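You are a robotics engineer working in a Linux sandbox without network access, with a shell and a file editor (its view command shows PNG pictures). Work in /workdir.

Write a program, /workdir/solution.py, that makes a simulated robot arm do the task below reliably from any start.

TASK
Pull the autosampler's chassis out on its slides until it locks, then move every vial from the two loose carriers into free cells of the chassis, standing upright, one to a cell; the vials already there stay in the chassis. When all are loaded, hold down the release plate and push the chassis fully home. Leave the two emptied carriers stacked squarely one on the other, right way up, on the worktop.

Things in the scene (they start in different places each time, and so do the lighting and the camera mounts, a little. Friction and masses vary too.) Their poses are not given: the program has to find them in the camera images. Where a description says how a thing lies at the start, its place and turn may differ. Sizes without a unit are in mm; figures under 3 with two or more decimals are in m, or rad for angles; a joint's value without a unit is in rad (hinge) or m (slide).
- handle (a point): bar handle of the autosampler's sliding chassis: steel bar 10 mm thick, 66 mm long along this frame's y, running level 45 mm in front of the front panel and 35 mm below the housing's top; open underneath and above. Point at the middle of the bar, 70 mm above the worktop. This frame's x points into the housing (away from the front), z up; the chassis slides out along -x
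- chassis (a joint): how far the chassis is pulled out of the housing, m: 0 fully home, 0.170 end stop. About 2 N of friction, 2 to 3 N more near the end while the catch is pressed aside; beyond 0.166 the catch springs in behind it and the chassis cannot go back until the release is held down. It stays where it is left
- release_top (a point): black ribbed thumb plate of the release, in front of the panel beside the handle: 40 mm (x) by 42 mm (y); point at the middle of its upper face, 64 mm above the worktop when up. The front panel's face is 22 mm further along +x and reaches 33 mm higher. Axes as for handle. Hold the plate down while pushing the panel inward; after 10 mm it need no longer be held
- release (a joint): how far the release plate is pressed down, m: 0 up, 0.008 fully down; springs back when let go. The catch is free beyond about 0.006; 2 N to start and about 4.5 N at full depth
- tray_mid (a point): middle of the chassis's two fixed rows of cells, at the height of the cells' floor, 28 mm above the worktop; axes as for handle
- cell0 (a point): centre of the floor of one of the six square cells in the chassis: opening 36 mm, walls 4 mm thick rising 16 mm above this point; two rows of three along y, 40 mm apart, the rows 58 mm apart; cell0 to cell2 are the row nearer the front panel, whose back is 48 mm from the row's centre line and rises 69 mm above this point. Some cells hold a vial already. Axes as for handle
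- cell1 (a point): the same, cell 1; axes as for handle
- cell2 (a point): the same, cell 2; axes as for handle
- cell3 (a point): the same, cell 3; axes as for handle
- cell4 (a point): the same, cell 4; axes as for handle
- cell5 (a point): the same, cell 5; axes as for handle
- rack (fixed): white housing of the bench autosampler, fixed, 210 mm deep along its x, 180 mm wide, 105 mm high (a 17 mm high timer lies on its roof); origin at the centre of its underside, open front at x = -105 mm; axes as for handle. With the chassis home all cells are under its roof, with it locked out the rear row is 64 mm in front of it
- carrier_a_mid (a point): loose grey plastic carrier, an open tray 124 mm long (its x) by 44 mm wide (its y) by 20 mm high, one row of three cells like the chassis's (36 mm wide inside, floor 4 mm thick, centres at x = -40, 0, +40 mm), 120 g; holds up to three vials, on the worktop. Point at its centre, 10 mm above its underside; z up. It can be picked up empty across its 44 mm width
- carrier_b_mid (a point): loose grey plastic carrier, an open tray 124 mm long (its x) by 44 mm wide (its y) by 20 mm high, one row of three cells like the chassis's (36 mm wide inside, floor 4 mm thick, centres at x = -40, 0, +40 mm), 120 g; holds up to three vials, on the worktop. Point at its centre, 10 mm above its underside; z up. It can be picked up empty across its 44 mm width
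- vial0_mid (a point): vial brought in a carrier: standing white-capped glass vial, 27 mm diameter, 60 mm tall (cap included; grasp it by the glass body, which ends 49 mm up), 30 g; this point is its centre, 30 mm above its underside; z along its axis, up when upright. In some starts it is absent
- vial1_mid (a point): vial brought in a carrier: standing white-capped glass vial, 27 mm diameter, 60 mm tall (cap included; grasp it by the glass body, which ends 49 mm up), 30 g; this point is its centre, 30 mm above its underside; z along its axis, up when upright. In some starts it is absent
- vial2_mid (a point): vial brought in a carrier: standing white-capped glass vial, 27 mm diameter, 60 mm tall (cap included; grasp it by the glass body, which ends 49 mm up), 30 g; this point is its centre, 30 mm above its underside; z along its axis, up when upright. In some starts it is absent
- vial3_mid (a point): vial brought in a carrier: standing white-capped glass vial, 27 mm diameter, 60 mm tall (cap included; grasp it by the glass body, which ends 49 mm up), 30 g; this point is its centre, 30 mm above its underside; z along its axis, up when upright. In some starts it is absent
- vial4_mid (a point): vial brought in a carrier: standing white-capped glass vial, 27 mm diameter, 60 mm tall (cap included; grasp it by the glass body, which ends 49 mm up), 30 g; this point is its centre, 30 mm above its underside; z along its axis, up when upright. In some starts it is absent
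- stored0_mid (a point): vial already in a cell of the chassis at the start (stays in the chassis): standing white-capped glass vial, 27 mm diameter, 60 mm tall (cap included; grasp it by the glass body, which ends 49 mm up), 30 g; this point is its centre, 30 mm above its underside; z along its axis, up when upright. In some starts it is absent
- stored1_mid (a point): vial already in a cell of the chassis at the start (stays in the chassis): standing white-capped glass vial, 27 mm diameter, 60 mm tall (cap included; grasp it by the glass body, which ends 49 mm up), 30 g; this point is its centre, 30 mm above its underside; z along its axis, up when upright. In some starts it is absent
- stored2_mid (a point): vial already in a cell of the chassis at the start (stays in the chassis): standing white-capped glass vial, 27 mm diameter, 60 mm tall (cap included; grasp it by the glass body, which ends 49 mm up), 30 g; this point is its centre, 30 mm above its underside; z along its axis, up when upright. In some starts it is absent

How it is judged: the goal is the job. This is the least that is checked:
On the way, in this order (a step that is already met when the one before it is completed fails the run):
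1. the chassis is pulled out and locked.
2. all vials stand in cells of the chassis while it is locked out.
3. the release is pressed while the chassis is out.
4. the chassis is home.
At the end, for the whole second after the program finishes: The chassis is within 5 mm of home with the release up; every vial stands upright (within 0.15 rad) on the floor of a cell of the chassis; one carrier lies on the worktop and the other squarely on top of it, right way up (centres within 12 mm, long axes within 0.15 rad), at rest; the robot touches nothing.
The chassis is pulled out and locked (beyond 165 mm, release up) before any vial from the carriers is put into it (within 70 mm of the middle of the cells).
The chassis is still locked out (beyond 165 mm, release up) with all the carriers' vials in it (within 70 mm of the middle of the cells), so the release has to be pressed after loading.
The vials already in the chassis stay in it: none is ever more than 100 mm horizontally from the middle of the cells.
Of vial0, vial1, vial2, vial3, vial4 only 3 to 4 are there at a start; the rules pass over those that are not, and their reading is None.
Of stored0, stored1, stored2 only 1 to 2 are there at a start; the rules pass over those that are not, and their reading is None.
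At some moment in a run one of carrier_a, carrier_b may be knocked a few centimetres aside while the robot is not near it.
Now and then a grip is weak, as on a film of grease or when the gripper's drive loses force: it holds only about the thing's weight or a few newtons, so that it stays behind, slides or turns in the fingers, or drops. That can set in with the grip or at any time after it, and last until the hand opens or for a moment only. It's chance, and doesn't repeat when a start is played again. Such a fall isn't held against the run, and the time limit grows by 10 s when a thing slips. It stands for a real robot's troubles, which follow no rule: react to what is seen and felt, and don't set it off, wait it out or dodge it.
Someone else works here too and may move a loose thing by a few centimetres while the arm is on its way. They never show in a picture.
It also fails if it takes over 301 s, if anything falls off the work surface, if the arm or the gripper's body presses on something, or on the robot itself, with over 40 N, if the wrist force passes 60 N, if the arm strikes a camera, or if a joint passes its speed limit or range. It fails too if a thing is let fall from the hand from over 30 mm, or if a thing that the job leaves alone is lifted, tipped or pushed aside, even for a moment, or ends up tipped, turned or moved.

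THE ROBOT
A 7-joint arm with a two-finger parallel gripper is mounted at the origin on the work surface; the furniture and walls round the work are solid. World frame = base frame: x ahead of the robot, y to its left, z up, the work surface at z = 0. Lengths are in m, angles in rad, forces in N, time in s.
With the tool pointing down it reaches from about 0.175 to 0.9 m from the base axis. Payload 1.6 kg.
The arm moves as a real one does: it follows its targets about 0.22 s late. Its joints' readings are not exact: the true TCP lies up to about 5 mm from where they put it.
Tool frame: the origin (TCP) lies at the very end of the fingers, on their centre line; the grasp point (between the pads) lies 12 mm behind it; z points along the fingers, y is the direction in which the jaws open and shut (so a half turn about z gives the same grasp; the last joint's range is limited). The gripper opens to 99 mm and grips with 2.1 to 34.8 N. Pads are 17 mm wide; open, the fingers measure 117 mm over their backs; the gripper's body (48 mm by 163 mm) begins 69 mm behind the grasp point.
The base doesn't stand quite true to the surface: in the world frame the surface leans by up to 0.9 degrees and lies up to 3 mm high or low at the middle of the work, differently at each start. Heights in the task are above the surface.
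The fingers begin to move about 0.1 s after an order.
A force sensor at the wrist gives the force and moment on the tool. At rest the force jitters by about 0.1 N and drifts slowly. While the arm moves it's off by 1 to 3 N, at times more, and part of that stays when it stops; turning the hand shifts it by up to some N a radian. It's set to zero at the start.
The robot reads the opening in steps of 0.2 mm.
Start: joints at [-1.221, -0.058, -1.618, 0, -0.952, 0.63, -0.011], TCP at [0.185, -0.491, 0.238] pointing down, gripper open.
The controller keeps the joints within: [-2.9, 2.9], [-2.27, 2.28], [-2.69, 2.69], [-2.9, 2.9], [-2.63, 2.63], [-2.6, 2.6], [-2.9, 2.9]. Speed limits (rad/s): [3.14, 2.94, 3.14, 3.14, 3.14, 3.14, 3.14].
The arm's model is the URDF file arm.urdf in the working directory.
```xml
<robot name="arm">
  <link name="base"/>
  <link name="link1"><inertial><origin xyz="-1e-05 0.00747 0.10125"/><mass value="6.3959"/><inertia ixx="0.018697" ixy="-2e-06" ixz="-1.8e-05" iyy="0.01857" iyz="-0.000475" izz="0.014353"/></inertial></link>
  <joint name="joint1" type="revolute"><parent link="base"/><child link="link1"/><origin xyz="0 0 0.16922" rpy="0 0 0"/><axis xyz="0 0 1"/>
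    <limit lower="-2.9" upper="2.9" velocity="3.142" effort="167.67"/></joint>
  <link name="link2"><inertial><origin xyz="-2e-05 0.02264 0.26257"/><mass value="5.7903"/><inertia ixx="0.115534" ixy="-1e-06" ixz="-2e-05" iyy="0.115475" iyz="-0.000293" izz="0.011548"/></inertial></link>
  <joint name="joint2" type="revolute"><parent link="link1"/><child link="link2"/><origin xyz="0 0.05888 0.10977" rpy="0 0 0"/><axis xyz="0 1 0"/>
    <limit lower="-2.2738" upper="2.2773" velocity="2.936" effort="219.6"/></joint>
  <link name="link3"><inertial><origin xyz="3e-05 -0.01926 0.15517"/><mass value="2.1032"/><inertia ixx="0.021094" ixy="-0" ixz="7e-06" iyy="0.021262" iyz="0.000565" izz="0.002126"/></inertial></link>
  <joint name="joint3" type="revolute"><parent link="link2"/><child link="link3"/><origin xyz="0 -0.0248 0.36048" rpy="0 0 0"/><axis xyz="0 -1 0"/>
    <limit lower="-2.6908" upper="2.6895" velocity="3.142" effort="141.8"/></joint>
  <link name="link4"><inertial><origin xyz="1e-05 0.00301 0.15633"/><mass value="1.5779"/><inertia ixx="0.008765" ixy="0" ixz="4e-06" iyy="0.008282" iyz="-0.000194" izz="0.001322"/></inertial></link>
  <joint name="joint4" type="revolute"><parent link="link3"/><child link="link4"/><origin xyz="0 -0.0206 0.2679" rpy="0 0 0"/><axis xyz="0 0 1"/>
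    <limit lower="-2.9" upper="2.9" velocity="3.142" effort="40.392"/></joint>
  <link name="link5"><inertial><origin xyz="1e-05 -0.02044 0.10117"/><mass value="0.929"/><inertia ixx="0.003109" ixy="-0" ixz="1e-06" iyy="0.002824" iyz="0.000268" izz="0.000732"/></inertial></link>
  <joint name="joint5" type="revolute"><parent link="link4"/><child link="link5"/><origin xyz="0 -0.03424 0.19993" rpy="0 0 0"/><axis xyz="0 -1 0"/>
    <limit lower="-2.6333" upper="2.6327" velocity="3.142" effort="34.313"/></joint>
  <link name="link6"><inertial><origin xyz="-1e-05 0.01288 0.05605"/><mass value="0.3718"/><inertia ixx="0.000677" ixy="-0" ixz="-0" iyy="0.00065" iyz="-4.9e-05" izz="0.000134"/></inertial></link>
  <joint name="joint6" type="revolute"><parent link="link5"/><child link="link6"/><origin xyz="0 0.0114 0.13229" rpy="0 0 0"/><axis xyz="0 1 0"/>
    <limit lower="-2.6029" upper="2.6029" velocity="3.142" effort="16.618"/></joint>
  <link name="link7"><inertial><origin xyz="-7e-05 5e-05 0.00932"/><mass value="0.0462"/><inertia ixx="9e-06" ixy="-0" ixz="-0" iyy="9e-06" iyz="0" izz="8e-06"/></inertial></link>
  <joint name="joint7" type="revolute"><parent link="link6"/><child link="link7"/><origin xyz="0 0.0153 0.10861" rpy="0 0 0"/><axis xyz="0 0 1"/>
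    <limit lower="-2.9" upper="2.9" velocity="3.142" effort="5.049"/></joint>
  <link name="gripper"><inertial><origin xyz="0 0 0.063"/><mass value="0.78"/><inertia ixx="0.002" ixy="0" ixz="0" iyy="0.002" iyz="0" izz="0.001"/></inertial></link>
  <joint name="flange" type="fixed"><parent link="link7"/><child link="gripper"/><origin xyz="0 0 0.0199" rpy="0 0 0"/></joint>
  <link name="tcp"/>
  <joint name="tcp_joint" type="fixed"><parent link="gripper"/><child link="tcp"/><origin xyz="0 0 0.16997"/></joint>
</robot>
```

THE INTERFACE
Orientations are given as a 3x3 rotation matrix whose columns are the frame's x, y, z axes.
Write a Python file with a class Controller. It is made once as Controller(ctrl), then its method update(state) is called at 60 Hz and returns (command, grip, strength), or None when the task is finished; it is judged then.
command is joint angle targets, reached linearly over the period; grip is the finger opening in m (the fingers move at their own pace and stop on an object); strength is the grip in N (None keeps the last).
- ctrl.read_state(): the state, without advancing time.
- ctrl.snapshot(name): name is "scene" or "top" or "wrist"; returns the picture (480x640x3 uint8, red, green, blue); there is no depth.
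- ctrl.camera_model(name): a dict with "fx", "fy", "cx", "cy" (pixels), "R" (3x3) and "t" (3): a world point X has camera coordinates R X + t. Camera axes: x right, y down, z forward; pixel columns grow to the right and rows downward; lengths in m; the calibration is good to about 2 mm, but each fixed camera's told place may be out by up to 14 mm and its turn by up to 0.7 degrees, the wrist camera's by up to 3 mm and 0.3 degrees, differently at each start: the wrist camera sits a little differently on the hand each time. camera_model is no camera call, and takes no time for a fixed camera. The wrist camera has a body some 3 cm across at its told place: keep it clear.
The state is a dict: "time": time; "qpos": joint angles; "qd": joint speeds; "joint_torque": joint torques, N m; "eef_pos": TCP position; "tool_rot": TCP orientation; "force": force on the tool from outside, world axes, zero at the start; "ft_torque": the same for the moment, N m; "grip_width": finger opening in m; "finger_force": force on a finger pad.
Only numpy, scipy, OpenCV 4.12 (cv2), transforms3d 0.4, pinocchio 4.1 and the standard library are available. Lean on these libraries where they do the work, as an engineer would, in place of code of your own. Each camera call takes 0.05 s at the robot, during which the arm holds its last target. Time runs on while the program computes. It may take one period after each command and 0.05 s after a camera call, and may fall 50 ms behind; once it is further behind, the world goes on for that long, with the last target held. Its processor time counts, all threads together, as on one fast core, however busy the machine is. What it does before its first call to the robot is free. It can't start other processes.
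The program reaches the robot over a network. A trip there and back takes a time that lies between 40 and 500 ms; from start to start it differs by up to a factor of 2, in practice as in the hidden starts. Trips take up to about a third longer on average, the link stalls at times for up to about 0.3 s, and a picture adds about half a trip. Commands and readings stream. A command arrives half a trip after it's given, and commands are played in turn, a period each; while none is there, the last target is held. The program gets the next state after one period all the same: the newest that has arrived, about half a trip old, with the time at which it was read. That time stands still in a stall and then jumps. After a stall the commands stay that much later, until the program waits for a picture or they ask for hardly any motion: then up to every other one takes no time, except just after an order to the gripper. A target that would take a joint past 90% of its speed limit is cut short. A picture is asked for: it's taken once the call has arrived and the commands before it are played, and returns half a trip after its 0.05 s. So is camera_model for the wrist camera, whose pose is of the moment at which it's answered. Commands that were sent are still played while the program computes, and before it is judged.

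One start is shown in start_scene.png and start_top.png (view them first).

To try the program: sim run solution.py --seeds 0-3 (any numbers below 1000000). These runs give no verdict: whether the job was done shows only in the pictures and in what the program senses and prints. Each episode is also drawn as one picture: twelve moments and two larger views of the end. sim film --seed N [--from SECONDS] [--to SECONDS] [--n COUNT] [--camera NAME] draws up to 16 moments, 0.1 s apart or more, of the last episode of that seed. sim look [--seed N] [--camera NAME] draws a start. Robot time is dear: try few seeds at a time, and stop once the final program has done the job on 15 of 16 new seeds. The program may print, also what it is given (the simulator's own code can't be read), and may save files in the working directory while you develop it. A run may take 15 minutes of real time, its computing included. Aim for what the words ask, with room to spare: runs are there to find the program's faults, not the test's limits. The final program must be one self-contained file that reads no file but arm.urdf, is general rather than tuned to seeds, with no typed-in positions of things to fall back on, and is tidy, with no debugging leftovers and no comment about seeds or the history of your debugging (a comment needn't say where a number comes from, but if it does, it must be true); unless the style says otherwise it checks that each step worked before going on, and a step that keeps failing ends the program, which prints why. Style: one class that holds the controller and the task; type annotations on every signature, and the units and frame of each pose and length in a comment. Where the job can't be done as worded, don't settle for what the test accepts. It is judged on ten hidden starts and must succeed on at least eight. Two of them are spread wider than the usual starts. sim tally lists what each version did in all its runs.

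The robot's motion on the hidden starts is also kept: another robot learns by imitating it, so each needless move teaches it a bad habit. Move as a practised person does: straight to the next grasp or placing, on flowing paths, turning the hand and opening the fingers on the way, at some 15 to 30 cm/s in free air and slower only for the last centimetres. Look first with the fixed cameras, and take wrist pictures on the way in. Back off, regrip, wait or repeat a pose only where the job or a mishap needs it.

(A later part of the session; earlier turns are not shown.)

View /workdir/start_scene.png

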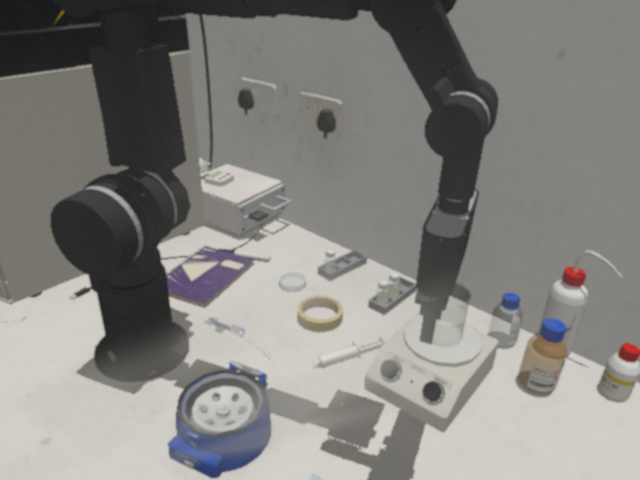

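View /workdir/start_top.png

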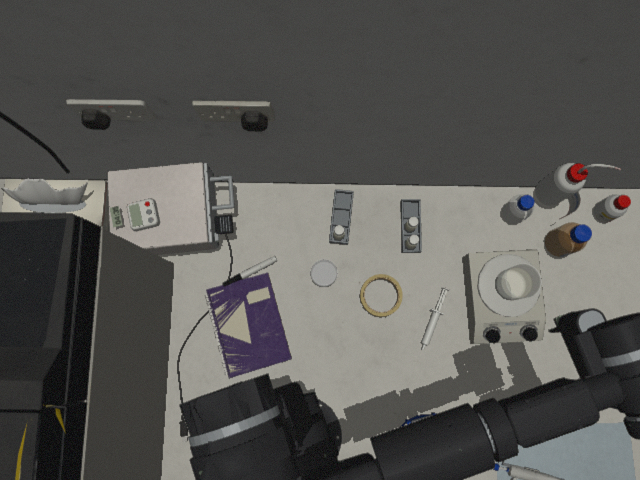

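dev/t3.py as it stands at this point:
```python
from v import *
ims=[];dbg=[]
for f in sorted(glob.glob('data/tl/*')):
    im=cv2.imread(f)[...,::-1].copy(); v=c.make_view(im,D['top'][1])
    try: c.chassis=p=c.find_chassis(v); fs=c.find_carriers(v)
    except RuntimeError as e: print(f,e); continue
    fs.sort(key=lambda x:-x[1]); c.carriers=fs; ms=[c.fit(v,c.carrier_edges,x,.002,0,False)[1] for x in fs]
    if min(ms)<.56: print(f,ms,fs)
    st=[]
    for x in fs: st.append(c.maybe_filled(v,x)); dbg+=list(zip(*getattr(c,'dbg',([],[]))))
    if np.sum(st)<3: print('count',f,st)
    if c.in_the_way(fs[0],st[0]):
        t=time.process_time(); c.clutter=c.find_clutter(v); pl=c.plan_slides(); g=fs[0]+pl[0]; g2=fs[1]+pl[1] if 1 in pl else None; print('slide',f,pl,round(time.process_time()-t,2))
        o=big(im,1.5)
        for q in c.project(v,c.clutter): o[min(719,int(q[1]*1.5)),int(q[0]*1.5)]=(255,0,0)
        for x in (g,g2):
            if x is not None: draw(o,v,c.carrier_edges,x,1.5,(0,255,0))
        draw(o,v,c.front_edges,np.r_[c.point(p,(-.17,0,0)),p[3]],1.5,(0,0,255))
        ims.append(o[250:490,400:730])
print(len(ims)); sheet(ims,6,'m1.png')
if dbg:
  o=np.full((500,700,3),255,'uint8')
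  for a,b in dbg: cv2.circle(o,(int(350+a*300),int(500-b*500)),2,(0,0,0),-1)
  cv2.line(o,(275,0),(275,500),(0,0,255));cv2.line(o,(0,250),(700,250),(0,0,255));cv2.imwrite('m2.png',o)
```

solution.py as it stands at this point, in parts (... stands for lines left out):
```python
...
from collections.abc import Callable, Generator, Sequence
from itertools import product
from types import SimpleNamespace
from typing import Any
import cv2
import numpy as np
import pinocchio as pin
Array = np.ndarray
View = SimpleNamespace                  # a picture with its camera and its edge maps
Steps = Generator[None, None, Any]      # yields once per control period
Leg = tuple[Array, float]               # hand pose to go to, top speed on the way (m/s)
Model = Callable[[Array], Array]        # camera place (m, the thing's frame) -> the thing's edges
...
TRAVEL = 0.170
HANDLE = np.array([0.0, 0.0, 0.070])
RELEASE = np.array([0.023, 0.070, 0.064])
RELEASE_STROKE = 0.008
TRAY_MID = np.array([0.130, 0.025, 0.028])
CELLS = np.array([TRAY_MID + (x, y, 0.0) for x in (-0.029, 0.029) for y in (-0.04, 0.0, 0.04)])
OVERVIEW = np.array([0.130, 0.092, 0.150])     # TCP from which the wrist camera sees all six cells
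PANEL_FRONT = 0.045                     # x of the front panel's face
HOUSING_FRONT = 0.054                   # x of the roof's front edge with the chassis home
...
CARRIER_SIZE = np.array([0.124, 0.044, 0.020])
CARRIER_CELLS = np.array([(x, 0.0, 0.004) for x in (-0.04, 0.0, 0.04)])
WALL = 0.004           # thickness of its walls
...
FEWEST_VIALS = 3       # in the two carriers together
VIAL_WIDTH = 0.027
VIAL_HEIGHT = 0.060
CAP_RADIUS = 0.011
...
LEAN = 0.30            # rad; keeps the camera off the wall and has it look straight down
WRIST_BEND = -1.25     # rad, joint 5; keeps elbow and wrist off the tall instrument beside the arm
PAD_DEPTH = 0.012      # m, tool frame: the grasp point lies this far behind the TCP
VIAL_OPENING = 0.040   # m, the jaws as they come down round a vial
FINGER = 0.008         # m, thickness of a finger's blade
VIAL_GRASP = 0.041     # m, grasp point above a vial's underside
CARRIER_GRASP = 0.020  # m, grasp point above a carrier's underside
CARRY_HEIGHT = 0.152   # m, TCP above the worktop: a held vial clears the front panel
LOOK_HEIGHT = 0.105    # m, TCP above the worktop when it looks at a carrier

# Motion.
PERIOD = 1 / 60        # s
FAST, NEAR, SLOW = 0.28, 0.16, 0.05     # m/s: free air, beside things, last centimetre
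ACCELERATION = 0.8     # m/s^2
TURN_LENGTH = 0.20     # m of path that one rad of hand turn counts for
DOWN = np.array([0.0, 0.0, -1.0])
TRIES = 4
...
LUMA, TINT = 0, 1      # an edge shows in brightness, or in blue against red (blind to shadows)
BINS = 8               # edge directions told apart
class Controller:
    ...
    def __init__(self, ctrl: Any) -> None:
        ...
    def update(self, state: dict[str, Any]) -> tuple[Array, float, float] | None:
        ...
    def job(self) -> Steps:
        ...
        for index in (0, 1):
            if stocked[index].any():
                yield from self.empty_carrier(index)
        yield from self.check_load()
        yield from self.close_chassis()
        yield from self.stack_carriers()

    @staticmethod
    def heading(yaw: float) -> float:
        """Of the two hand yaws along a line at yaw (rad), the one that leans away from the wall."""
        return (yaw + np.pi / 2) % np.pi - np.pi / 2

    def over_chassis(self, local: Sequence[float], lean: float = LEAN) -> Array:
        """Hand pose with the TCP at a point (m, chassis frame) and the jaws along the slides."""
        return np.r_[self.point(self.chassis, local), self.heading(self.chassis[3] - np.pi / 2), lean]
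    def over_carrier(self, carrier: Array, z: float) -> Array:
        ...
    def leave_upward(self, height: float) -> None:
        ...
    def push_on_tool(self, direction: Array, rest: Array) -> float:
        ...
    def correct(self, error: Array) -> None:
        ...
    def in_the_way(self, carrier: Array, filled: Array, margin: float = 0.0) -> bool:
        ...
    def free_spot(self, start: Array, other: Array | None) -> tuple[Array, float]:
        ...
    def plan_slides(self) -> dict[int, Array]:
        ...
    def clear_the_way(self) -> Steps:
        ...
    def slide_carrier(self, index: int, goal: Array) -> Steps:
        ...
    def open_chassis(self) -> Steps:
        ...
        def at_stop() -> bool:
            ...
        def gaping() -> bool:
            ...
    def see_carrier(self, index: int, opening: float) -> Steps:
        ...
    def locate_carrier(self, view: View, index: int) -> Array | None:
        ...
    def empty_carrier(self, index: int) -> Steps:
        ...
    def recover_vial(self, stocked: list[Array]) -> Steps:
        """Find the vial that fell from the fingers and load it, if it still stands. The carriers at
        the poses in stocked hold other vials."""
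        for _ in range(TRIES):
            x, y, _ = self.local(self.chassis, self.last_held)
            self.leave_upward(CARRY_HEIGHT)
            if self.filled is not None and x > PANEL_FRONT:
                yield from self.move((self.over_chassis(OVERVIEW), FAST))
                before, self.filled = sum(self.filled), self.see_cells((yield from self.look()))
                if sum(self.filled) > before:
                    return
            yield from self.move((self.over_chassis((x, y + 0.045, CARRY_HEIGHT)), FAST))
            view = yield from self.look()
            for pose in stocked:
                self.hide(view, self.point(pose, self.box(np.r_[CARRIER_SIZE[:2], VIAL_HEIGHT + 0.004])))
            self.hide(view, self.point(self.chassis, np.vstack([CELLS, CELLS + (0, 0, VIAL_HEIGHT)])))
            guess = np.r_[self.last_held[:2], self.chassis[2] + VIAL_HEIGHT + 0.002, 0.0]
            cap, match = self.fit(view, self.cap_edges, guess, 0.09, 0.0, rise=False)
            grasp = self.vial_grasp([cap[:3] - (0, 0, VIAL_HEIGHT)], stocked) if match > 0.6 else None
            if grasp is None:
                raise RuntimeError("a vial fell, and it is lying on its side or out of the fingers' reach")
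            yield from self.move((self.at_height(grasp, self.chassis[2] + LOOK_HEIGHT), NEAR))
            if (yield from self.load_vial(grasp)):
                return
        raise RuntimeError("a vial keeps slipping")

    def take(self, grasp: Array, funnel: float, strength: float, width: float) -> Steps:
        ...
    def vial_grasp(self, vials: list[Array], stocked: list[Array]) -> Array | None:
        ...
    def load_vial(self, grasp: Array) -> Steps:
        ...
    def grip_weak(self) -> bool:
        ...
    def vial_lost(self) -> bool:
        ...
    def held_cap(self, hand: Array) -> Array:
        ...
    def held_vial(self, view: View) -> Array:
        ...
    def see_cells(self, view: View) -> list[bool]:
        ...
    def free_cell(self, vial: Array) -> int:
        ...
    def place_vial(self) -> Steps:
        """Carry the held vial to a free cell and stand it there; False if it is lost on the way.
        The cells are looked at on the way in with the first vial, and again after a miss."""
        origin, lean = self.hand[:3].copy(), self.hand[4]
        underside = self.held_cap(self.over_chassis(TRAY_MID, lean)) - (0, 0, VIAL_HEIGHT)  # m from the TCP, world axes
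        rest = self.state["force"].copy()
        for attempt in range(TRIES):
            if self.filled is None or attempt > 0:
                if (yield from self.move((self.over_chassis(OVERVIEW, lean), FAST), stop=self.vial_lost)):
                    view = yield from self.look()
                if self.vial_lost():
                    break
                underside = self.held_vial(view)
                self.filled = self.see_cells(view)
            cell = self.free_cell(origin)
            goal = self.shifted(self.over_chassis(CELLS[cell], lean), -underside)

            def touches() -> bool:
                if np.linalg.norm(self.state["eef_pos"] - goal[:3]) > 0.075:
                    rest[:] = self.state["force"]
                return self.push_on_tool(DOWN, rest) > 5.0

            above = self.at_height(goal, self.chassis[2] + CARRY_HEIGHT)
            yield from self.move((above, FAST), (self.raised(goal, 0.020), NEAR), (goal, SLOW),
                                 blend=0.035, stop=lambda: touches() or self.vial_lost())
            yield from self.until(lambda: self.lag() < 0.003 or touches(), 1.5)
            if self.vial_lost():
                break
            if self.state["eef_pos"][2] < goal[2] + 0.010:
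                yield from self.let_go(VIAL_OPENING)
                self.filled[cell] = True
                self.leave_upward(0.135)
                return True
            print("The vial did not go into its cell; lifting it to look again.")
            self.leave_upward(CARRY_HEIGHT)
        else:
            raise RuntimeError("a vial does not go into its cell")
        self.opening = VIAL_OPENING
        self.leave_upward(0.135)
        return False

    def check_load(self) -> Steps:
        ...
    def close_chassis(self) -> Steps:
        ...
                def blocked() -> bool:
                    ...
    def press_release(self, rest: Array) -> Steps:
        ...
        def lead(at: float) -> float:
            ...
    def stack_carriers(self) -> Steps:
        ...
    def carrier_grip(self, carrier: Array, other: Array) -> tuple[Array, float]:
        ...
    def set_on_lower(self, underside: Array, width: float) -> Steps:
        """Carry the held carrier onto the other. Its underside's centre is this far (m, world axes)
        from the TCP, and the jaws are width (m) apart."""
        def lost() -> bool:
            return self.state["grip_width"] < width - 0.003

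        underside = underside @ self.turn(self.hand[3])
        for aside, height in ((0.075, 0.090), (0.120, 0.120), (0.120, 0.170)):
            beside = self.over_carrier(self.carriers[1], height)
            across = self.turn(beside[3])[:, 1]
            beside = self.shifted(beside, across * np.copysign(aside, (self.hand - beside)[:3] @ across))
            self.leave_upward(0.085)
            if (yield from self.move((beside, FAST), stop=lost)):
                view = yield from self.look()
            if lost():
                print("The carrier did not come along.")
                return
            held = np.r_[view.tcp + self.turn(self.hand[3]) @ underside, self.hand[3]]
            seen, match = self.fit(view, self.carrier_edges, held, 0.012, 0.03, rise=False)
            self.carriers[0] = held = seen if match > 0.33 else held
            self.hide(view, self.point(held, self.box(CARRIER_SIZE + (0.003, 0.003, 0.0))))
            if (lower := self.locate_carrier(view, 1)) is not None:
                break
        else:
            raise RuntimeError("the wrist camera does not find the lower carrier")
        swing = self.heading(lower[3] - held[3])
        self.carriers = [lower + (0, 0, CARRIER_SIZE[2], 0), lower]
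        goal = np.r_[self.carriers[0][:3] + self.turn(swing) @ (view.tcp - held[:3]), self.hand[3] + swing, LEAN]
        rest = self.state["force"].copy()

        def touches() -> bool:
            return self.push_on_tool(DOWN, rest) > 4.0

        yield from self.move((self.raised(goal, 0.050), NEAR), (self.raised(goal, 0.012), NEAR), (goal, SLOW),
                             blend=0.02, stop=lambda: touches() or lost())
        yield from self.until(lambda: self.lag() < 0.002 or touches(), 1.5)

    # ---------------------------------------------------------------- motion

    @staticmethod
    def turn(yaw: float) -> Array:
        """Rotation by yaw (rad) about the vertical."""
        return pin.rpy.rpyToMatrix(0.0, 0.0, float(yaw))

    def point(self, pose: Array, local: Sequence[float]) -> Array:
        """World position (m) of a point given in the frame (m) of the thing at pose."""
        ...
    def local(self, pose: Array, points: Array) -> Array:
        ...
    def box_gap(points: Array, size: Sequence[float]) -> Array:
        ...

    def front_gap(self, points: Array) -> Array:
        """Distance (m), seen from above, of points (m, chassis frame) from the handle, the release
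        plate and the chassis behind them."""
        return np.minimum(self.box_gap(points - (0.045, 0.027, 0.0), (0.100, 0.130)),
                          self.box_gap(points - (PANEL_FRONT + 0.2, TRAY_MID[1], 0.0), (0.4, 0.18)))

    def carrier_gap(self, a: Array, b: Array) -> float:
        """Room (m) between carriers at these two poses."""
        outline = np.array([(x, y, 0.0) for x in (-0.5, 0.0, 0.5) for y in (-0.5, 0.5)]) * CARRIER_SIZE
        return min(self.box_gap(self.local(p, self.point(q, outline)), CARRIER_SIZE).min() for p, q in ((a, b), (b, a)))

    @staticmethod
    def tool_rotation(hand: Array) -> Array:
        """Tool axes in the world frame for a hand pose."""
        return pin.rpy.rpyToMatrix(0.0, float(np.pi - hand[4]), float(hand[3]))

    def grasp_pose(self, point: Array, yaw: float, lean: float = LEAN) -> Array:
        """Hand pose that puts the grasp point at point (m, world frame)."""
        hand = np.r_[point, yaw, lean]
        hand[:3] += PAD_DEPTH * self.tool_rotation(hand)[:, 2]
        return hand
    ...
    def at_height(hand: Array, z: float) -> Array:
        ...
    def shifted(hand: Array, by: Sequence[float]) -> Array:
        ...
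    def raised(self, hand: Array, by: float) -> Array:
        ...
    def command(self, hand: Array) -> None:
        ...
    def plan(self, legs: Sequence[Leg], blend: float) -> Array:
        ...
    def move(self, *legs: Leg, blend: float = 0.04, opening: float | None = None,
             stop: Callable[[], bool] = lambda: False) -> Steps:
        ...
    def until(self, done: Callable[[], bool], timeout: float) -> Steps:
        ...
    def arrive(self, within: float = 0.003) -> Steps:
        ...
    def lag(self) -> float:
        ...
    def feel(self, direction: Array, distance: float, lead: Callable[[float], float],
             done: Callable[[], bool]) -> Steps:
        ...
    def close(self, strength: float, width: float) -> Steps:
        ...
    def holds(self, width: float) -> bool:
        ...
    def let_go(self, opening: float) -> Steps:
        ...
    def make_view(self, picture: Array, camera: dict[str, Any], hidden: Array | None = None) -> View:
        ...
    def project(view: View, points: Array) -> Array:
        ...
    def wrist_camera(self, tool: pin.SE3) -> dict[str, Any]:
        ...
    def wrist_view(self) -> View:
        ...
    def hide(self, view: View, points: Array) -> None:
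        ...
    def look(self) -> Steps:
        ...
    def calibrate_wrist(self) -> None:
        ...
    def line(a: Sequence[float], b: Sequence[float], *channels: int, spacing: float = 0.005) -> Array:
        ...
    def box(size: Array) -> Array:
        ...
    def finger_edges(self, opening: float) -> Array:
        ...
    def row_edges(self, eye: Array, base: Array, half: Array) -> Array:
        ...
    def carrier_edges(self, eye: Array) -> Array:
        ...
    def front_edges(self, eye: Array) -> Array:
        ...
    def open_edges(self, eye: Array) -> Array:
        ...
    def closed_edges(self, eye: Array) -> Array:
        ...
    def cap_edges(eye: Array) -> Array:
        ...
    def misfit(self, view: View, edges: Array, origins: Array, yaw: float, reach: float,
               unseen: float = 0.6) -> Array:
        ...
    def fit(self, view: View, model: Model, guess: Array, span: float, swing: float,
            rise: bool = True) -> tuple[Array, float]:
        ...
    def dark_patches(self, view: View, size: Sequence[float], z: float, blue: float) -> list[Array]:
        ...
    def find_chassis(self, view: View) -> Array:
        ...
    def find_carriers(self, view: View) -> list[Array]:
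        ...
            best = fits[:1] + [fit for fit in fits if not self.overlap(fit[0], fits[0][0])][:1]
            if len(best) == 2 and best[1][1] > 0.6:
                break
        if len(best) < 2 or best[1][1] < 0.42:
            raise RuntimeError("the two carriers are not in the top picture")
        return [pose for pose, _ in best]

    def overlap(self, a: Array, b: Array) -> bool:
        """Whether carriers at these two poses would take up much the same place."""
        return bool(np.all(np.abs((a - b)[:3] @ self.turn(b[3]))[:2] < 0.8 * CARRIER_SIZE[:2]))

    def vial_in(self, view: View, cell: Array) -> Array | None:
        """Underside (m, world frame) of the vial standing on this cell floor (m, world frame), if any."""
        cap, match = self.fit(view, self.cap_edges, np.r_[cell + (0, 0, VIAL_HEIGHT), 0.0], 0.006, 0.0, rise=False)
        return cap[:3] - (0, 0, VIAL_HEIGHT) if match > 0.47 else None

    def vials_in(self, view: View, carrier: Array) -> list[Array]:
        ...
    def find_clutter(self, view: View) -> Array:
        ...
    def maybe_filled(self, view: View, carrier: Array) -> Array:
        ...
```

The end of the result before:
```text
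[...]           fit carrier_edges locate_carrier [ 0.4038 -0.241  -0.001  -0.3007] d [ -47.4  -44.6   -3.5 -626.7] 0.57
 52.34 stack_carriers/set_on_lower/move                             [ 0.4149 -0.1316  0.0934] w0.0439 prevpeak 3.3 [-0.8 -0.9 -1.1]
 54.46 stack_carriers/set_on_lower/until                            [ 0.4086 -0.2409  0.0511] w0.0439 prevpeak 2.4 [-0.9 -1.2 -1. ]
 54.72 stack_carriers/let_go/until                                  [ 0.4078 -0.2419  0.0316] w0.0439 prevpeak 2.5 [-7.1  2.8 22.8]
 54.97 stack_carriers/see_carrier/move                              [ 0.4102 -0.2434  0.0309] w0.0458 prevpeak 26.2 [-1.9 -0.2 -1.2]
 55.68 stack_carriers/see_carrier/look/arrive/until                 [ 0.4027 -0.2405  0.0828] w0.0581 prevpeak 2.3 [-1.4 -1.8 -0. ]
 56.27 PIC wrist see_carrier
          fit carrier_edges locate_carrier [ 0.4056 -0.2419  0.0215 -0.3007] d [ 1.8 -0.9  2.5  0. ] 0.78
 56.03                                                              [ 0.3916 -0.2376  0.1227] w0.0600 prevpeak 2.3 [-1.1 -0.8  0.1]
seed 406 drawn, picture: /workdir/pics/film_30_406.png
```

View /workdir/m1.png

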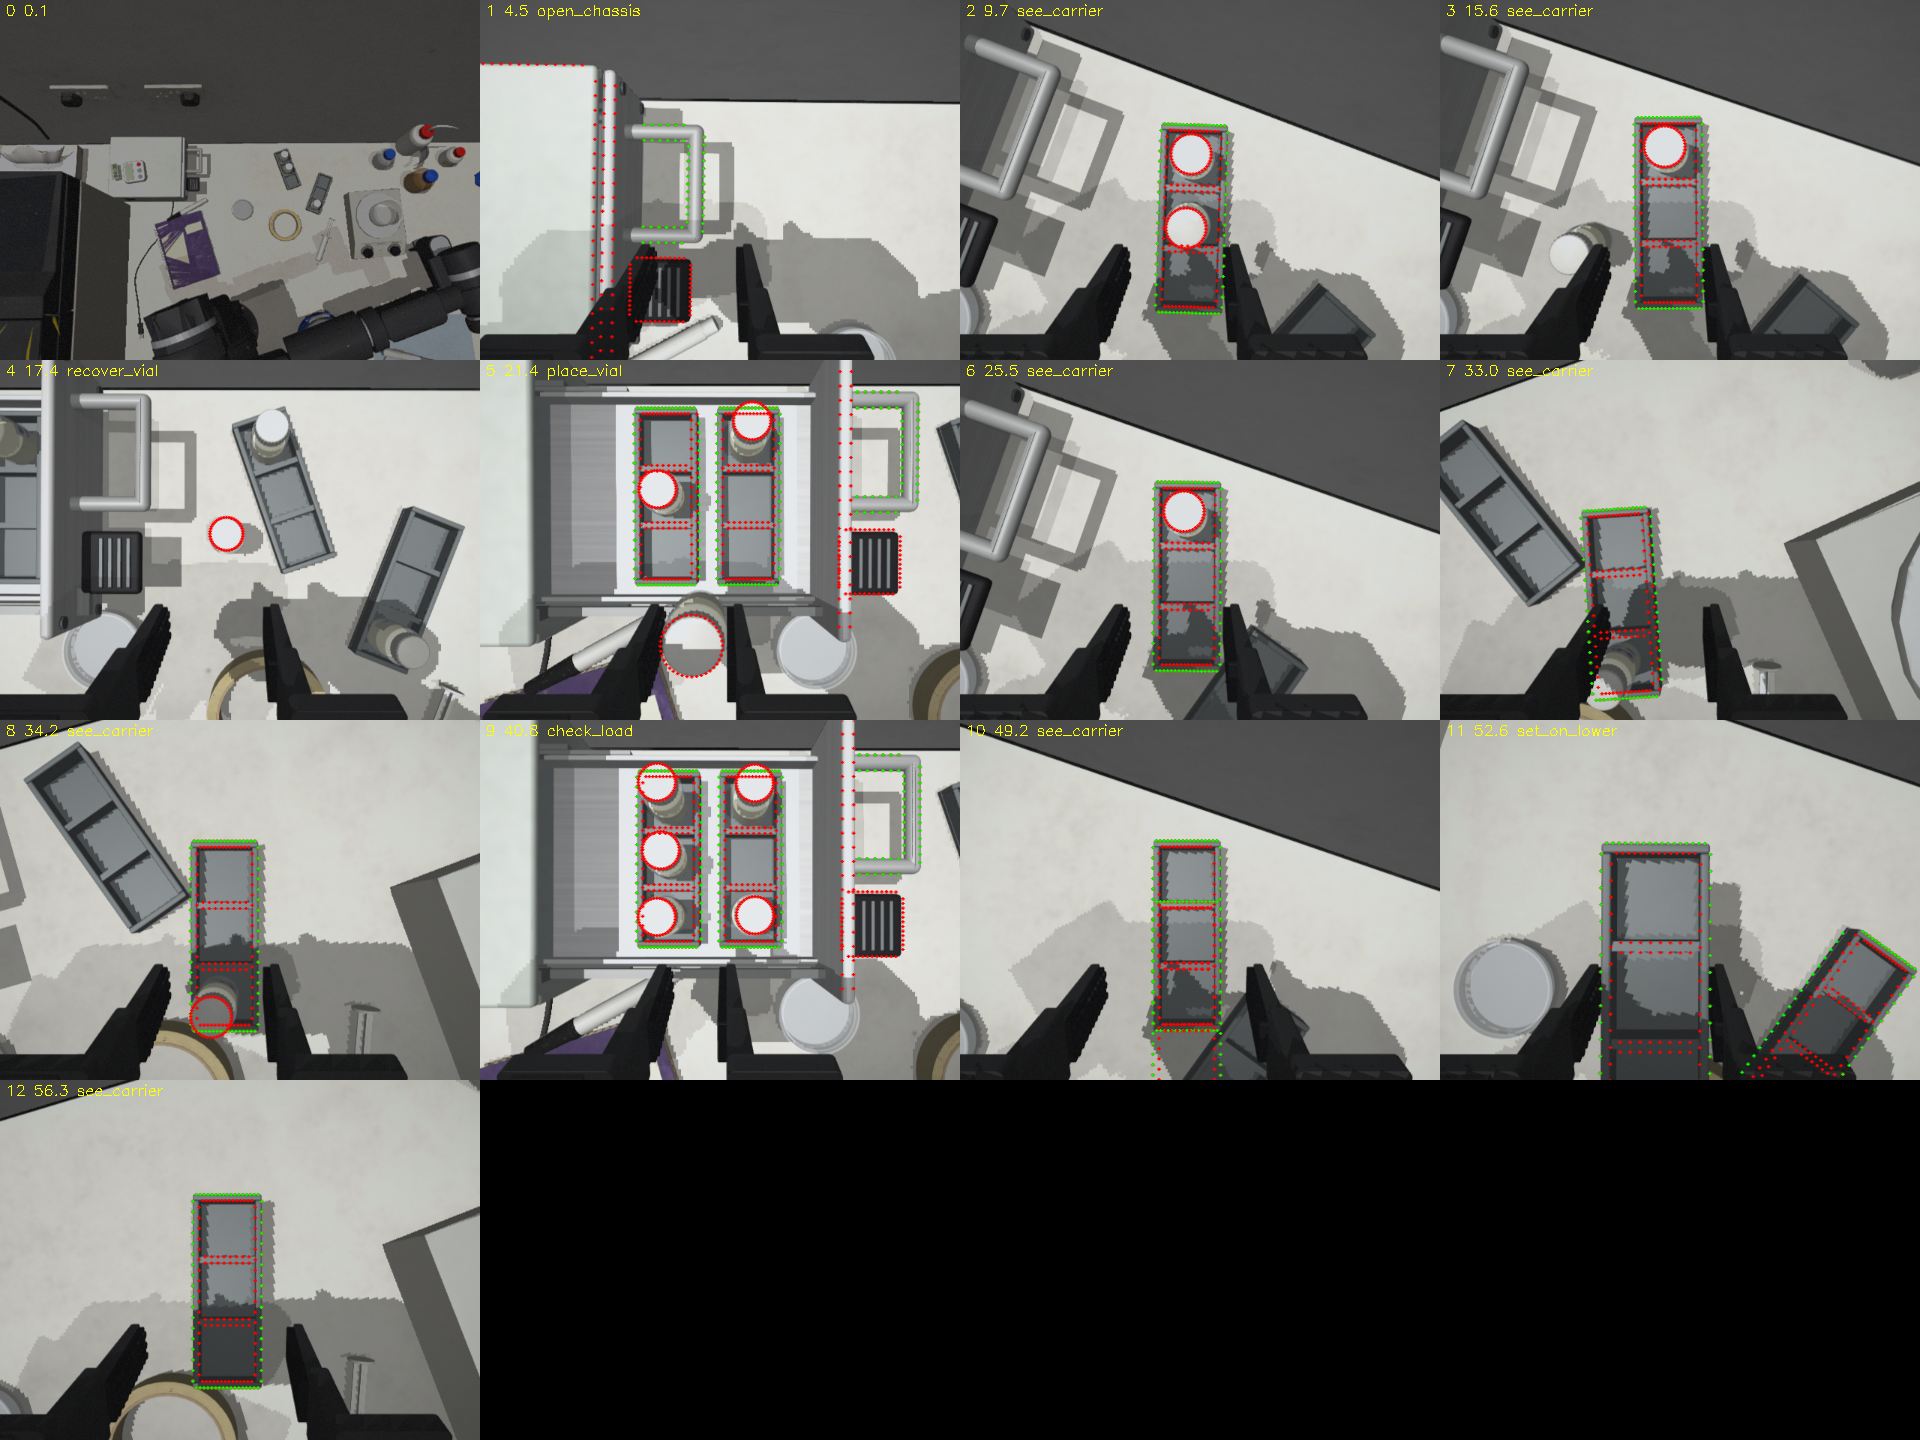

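```bash
cd /workdir && cat > dev/p13.py <<'E'
exec(open('dev/ed.py').read())
between("    def overlap(","    def vial_in(","")
between("    def carrier_gap(","    @staticmethod\n    def tool_rotation",'''    def carrier_gap(self, a: Array, b: Array) -> float:
        """Room (m), seen from above, between carriers at these two poses; negative if they overlap."""
        spots = np.array(list(product(np.linspace(-0.5, 0.5, 7), (-0.5, 0.0, 0.5), (0.0,)))) * CARRIER_SIZE
        return min(self.box_gap(self.local(p, self.point(q, spots)), CARRIER_SIZE).min() for p, q in ((a, b), (b, a)))

    def overlap(self, a: Array, b: Array) -> bool:
        """Whether carriers at these two poses could not both lie on the worktop."""
        return self.carrier_gap(a, b) < -0.010

''')
rep('''            yield from self.move((self.at_height(grasp, self.chassis[2] + LOOK_HEIGHT), NEAR))
''','''            self.way_out = [(self.at_height(grasp, self.chassis[2] + LOOK_HEIGHT), NEAR)]
''')
rep('''        goal = np.r_[self.carriers[0][:3] + self.turn(swing) @ (view.tcp - held[:3]), self.hand[3] + swing, LEAN]
''','''        tcp = self.carriers[0][:3] + self.turn(swing) @ (view.tcp - held[:3])
        goal = self.raised(np.r_[tcp, self.hand[3] + swing, LEAN], SET_DOWN)
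''')
rep("goal = self.shifted(self.over_chassis(CELLS[cell], lean), -underside)","goal = self.shifted(self.over_chassis(CELLS[cell], lean), (0, 0, SET_DOWN) - underside)")
rep("CARRY_HEIGHT = 0.152","SET_DOWN = 0.0012      # m above its seat at which a thing is let go, the arm being stiff\nCARRY_HEIGHT = 0.152")
save()
E
python dev/p13.py; python -m pyflakes solution.py; awk 'length>120{print FNR}' solution.py; python dev/t3.py | grep -v ^slide; sed -n 95,135p solution.py; sed -n 280,500p solution.py
```

```text
data/tl/look_100.png [0.6896128058433533, 0.5481739938259125] [array([ 0.397 , -0.2142,  0.    , -0.2942]), array([ 0.4467, -0.3542,  0.    , -0.09  ])]
data/tl/look_91.png [0.6721659004688263, 0.5513641238212585] [array([ 0.4278, -0.121 ,  0.    ,  0.0125]), array([ 0.4322, -0.3082,  0.    ,  0.1805])]
data/tl/s291.png [0.6676344871520996, 0.5394816696643829] [array([ 0.4164, -0.122 ,  0.    ,  0.162 ]), array([ 0.448 , -0.2494,  0.    ,  0.0067])]
data/tl/s317.png [0.581490159034729, 0.5556270182132721] [array([ 0.4353, -0.1449,  0.    ,  0.3156]), array([ 0.3763, -0.257 ,  0.    , -0.74  ])]
data/tl/s324.png [0.6229625046253204, 0.5473498404026031] [array([ 0.4729, -0.1607,  0.    , -0.0502]), array([ 0.4238, -0.2736,  0.    , -0.3082])]
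35
        self.last_held = self.hand[:3].copy()   # TCP (m, world frame) when the jaws last felt a thing
        self.way_out: list[Leg] = []            # how the hand must leave the place where it is
        self.script = self.job()

    def update(self, state: dict[str, Any]) -> tuple[Array, float, float] | None:
        """Joint targets (rad), finger opening (m) and grip (N) for this period; None at the end."""
        self.state = state
        if state["finger_force"] > 0.05 and not self.vial_lost():
            self.last_held = np.array(state["eef_pos"])
        try:
            next(self.script)
        except StopIteration:
            print("Job done.")
            return None
        except RuntimeError as trouble:
            print(f"Stopped: {trouble}.")
            return None
        return self.joints, self.opening, self.strength

    # ---------------------------------------------------------------- the job

    def job(self) -> Steps:
        """The whole task, step by step; a step that keeps failing raises RuntimeError."""
        view = self.make_view(self.ctrl.snapshot("top"), self.ctrl.camera_model("top"))
        self.calibrate_wrist()
        self.chassis = self.find_chassis(view)
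        self.carriers = sorted(self.find_carriers(view), key=lambda pose: np.linalg.norm((pose - self.chassis)[:2]))
        stocked = [self.maybe_filled(view, pose) for pose in self.carriers]
        if np.sum(stocked) < FEWEST_VIALS:
            stocked = [np.ones(3, bool)] * 2
        if self.in_the_way(self.carriers[0], stocked[0]):
            self.clutter = self.find_clutter(view)
            yield from self.clear_the_way()
        yield from self.open_chassis()
        for index in (0, 1):
            if stocked[index].any():
                yield from self.empty_carrier(index)
        yield from self.check_load()
        yield from self.close_chassis()
        yield from self.stack_carriers()

            yield from self.arrive(0.005)
            yield from self.let_go(self.state["grip_width"] + 0.008)
        raise RuntimeError("the chassis does not come out to its stop")

    def see_carrier(self, index: int, opening: float) -> Steps:
        """Go over a carrier with the fingers open (m) and measure its pose afresh; returns the picture."""
        height = LOOK_HEIGHT
        for _ in range(TRIES):
            guess = self.carriers[index]
            yield from self.move((self.over_carrier(guess, height), FAST), opening=opening)
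            view = yield from self.look()
            pose = self.locate_carrier(view, index)
            if pose is None:
                height += 0.05
                continue
            self.carriers[index] = pose
            if height == LOOK_HEIGHT and np.linalg.norm((pose - guess)[:2]) < 0.02 and abs(pose[3] - guess[3]) < 0.2:
                return view
            print("The carrier has moved; following it.")
            height = LOOK_HEIGHT
        raise RuntimeError("the wrist camera does not find a carrier")

    def locate_carrier(self, view: View, index: int) -> Array | None:
        """Pose of a carrier in a wrist picture, sought farther afield if it is not where it was."""
        guess, other = self.carriers[index], self.carriers[1 - index]
        pose, match = self.fit(view, self.carrier_edges, guess, 0.012, 0.08)
        if match < 0.62:
            if not self.overlap(guess, other):
                self.hide(view, self.point(other, self.box(CARRIER_SIZE + (0.004, 0.004, 0.0))))
            afield = self.fit(view, self.carrier_edges, guess, 0.07, 0.6)
            pose, match = max((pose, match), afield, key=lambda fit: fit[1])
        return pose if match > 0.45 else None

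    def empty_carrier(self, index: int) -> Steps:
        """Move all the vials of a carrier into the chassis."""
        mishaps, left = 0, 0
        while mishaps < TRIES:
            view = yield from self.see_carrier(index, VIAL_OPENING)
            vials = self.vials_in(view, self.carriers[index])
            if len(vials) < left:
                yield from self.recover_vial(self.carriers[index:])
                left -= 1
            elif vials:
                left = len(vials)
                grasp = self.vial_grasp(vials, self.carriers[index + 1:])
                if grasp is None:
                    raise RuntimeError("the fingers have no room beside the vials")
                if (yield from self.load_vial(grasp)):
                    left -= 1
                else:
                    mishaps += 1
            if left == 0:
                return
        raise RuntimeError("a vial keeps slipping")

    def recover_vial(self, stocked: list[Array]) -> Steps:
        """Find the vial that fell from the fingers and load it, if it still stands. The carriers at
        the poses in stocked hold other vials."""
        for _ in range(TRIES):
            x, y, _ = self.local(self.chassis, self.last_held)
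            self.leave_upward(CARRY_HEIGHT)
            if self.filled is not None and x > PANEL_FRONT:
                yield from self.move((self.over_chassis(OVERVIEW), FAST))
                before, self.filled = sum(self.filled), self.see_cells((yield from self.look()))
                if sum(self.filled) > before:
                    return
            yield from self.move((self.over_chassis((x, y + 0.045, CARRY_HEIGHT)), FAST))
            view = yield from self.look()
            for pose in stocked:
                self.hide(view, self.point(pose, self.box(np.r_[CARRIER_SIZE[:2], VIAL_HEIGHT + 0.004])))
            self.hide(view, self.point(self.chassis, np.vstack([CELLS, CELLS + (0, 0, VIAL_HEIGHT)])))
            guess = np.r_[self.last_held[:2], self.chassis[2] + VIAL_HEIGHT + 0.002, 0.0]
            cap, match = self.fit(view, self.cap_edges, guess, 0.09, 0.0, rise=False)
            grasp = self.vial_grasp([cap[:3] - (0, 0, VIAL_HEIGHT)], stocked) if match > 0.6 else None
            if grasp is None:
                raise RuntimeError("a vial fell, and it is lying on its side or out of the fingers' reach")
            self.way_out = [(self.at_height(grasp, self.chassis[2] + LOOK_HEIGHT), NEAR)]
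            if (yield from self.load_vial(grasp)):
                return
        raise RuntimeError("a vial keeps slipping")

    def take(self, grasp: Array, funnel: float, strength: float, width: float) -> Steps:
        """Come down on a hand pose, straight for the last funnel (m), and grip a thing of this width (m)
        with strength (N); returns whether it is held."""
        rest = self.state["force"].copy()
        legs = (self.raised(grasp, funnel), NEAR), (self.raised(grasp, 0.012), NEAR), (grasp, 2 * SLOW)
        if not (yield from self.move(*legs, blend=0.02, stop=lambda: self.push_on_tool(DOWN, rest) > 8.0)):
            return False
        yield from self.arrive(0.004)
        return (yield from self.close(strength, width))

    def vial_grasp(self, vials: list[Array], stocked: list[Array]) -> Array | None:
        """Hand pose that grips one of the vials standing at these places (m, world frame), clear of
        the chassis and of the vials in the carriers at the poses in stocked. Prefers the vial nearest
        the robot and the yaw at which it is put down; None if the fingers have no room."""
        square = self.over_chassis(TRAY_MID)[3]
        others = [cell for pose in stocked for cell in self.point(pose, CARRIER_CELLS)]
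        choices = []
        for rank, vial in enumerate(sorted(vials, key=lambda vial: vial[0])):
            if self.front_gap(self.local(self.chassis, vial)) < VIAL_WIDTH / 2:
                continue
            neighbours = np.reshape([v for v in vials if v is not vial] + others, (-1, 3))
            # Lean no more than the wall asks for: the hand's back then clears the tall things in front.
            cell = CELLS[0 if self.filled is None else self.free_cell(vial)]
            lean = np.interp(max(vial[0], self.point(self.chassis, cell)[0]), (0.47, 0.58), (0.15, 0.43))
            blades = [(x, side * (VIAL_OPENING / 2 + y), 0.0)      # m, about the TCP, seen from above
                      for side in (-1, 1) for x in (-0.011 - 0.04 * lean, 0.0, 0.009) for y in (0.0, FINGER + 0.001)]
            for swing in np.arange(-14, 15) * 0.1:
                grasp = self.grasp_pose(vial + (0, 0, VIAL_GRASP), square + swing, lean)
                fingers = self.point(grasp[:4], blades)
                to_vials = np.linalg.norm((fingers[:, None] - neighbours)[..., :2], axis=2) - VIAL_WIDTH / 2
                room = to_vials.min(initial=self.front_gap(self.local(self.chassis, fingers)).min())
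                if room > -0.002:
                    choices.append((abs(swing) + 0.2 * rank + 300 * max(0.0, 0.004 - room), grasp))
        return min(choices, key=lambda choice: choice[0])[1] if choices else None

    def load_vial(self, grasp: Array) -> Steps:
        """Grip a vial at this hand pose and stand it in a free cell; returns False if it slips."""
        if (yield from self.take(grasp, 0.046, 8.0, VIAL_WIDTH)):
            self.leave_upward(CARRY_HEIGHT)
            if (yield from self.place_vial()):
                return True
        else:
            yield from self.let_go(VIAL_OPENING)
            self.leave_upward(LOOK_HEIGHT)
        print("The vial slipped from the fingers.")
        return False

    def grip_weak(self) -> bool:
        """Whether the jaws press far less than they were told to."""
        return self.state["finger_force"] < 0.5 * self.strength

    def vial_lost(self) -> bool:
        """Whether the jaws have shut on nothing."""
        return self.state["grip_width"] < 0.012

    def held_cap(self, hand: Array) -> Array:
        """Where the top of a well gripped vial is from the TCP (m, world axes) at this hand pose."""
        return (0, 0, VIAL_HEIGHT - VIAL_GRASP) - PAD_DEPTH * self.tool_rotation(hand)[:, 2]

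    def held_vial(self, view: View) -> Array:
        """Underside of the held vial from the TCP (m, world axes); marks the vial as hidden in view."""
        top = view.tcp + self.held_cap(self.hand)
        cap, match = self.fit(view, self.cap_edges, np.r_[top, 0.0], 0.008, 0.0, rise=False)
        if match < 0.5:
            cap, match = max([self.fit(view, self.cap_edges, np.r_[top - (0, 0, slide), 0.0], 0.008, 0.0)
                              for slide in (0.0, 0.008, 0.016)], key=lambda fit: fit[1])
        if match > 0.45:
            top = cap[:3]
        ring = self.cap_edges(top)[:, :3] * (0.015 / CAP_RADIUS)
        self.hide(view, np.vstack([top + ring, top + ring - (0, 0, VIAL_HEIGHT)]))
        return top - (0, 0, VIAL_HEIGHT) - view.tcp

    def see_cells(self, view: View) -> list[bool]:
        """Measure the chassis in a picture of all its cells; returns which hold a standing vial."""
        pose, match = self.fit(view, self.open_edges, self.chassis, 0.005, 0.01)
        if match < 0.35:
            raise RuntimeError("the cells are not where the locked chassis should have them")
        self.chassis = pose
        return [self.vial_in(view, cell) is not None for cell in self.point(pose, CELLS)]

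    def free_cell(self, vial: Array) -> int:
        """The free cell nearest a vial at this place (m, world frame)."""
        if all(self.filled):
            raise RuntimeError("the chassis has no free cell left")
        away = np.abs(self.point(self.chassis, CELLS) - vial) @ (1.0, 0.2, 0.0)
        return int(np.argmin(np.where(self.filled, np.inf, away)))

    def place_vial(self) -> Steps:
        """Carry the held vial to a free cell and stand it there; False if it is lost on the way.
        The cells are looked at on the way in with the first vial, and again after a miss."""
        origin, lean = self.hand[:3].copy(), self.hand[4]
        underside = self.held_cap(self.over_chassis(TRAY_MID, lean)) - (0, 0, VIAL_HEIGHT)  # m from the TCP, world axes
        rest = self.state["force"].copy()
        for attempt in range(TRIES):
            if self.filled is None or attempt > 0:
                if (yield from self.move((self.over_chassis(OVERVIEW, lean), FAST), stop=self.vial_lost)):
                    view = yield from self.look()
                if self.vial_lost():
                    break
                underside = self.held_vial(view)
                self.filled = self.see_cells(view)
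            cell = self.free_cell(origin)
            goal = self.shifted(self.over_chassis(CELLS[cell], lean), (0, 0, SET_DOWN) - underside)

            def touches() -> bool:
                if np.linalg.norm(self.state["eef_pos"] - goal[:3]) > 0.075:
                    rest[:] = self.state["force"]
                return self.push_on_tool(DOWN, rest) > 5.0

            above = self.at_height(goal, self.chassis[2] + CARRY_HEIGHT)
            yield from self.move((above, FAST), (self.raised(goal, 0.020), NEAR), (goal, SLOW),
                                 blend=0.035, stop=lambda: touches() or self.vial_lost())
            yield from self.until(lambda: self.lag() < 0.003 or touches(), 1.5)
            if self.vial_lost():
                break
            if self.state["eef_pos"][2] < goal[2] + 0.010:
                yield from self.let_go(VIAL_OPENING)
                self.filled[cell] = True
                self.leave_upward(0.135)
                return True
            print("The vial did not go into its cell; lifting it to look again.")
            self.leave_upward(CARRY_HEIGHT)
        else:
            raise RuntimeError("a vial does not go into its cell")
        self.opening = VIAL_OPENING
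        self.leave_upward(0.135)
        return False

    def check_load(self) -> Steps:
        """On the way to the release, see that every vial stands in its cell."""
        if self.filled is None:
            raise RuntimeError("no vial was found in the carriers")
        yield from self.move((self.over_chassis(OVERVIEW), FAST), opening=0.020)
        view = yield from self.look()
        if sum(self.see_cells(view)) < sum(self.filled):
            raise RuntimeError("a vial is not standing in its cell")

    def close_chassis(self) -> Steps:
        """Hold the release down with the fingertips and push the panel with a finger's back. The
        jaws are ajar and weak, so they give way when the chassis is home."""
```

```bash
cd /workdir && cat > dev/p14.py <<'E'
exec(open('dev/ed.py').read())
rep('''        The cells are looked at on the way in with the first vial, and again after a miss."""''','''        Vial and cells are looked at on the way in with the first vial, and again after a mishap."""''')
rep('''            if self.filled is None or attempt > 0:
''','''            narrowest = VIAL_WIDTH - 0.003      # m: at less, the jaws have slid from the glass to the cap
            if self.filled is None or attempt > 0:
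''')
rep('''                underside = self.held_vial(view)
''','''                underside, narrowest = self.held_vial(view), self.state["grip_width"] - 0.003
''')
rep('''blend=0.035, stop=lambda: touches() or self.vial_lost())''','''blend=0.035, stop=lambda: touches() or self.state["grip_width"] < narrowest)''')
rep('''if self.state["eef_pos"][2] < goal[2] + 0.010:''','''if np.linalg.norm(self.state["eef_pos"] - goal[:3]) < 0.010:''')
rep("The vial did not go into its cell; lifting it to look again.","The vial slid or did not go into its cell; looking again.")
rep("        for _ in range(TRIES):\n            x, y, _ = self.local(self.chassis, self.last_held)","        for _ in range(TRIES):\n            x, y = self.local(self.chassis, self.last_held)[:2]")
save()
E
python dev/p14.py; python -m pyflakes solution.py; awk 'length>120{print FNR}' solution.py; sim run solution.py --seeds 1000-1003
```

```text
seed 1000: ran (61.78 s, 1.81 s of it while the program computed)
  peaks (forces smoothed over 0.04 s; joint_speed as a share of its limit): {'wrist_N': 16.08, 'joint_speed': 0.39}; upsets: ['carrier_a knocked at 49.9 s']
  printed:
    The vial slipped from the fingers.
    Job done.
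seed 1001: ran (51.08 s, 1.77 s of it while the program computed)
  peaks (forces smoothed over 0.04 s; joint_speed as a share of its limit): {'wrist_N': 13.31, 'joint_speed': 0.31}
  printed:
    Job done.
seed 1002: ran (60.3 s, 1.78 s of it while the program computed)
  peaks (forces smoothed over 0.04 s; joint_speed as a share of its limit): {'wrist_N': 16.57, 'joint_speed': 0.31}; upsets: ['carrier_a knocked at 43.4 s']
  printed:
    The carrier has moved; following it.
    Job done.
seed 1003: ran (50.0 s, 1.78 s of it while the program computed)
  peaks (forces smoothed over 0.04 s; joint_speed as a share of its limit): {'wrist_N': 12.84, 'joint_speed': 0.39}; upsets: ['carrier_a knocked at 12.0 s']
  printed:
    The carrier has moved; following it.
    Job done.
seed 1000 drawn, picture: /workdir/pics/film_34_1000.png
seed 1001 drawn, picture: /workdir/pics/film_34_1001.png
seed 1002 drawn, picture: /workdir/pics/film_34_1002.png
seed 1003 drawn, picture: /workdir/pics/film_34_1003.png
4 run
```

View /workdir/pics/film_34_1000.png

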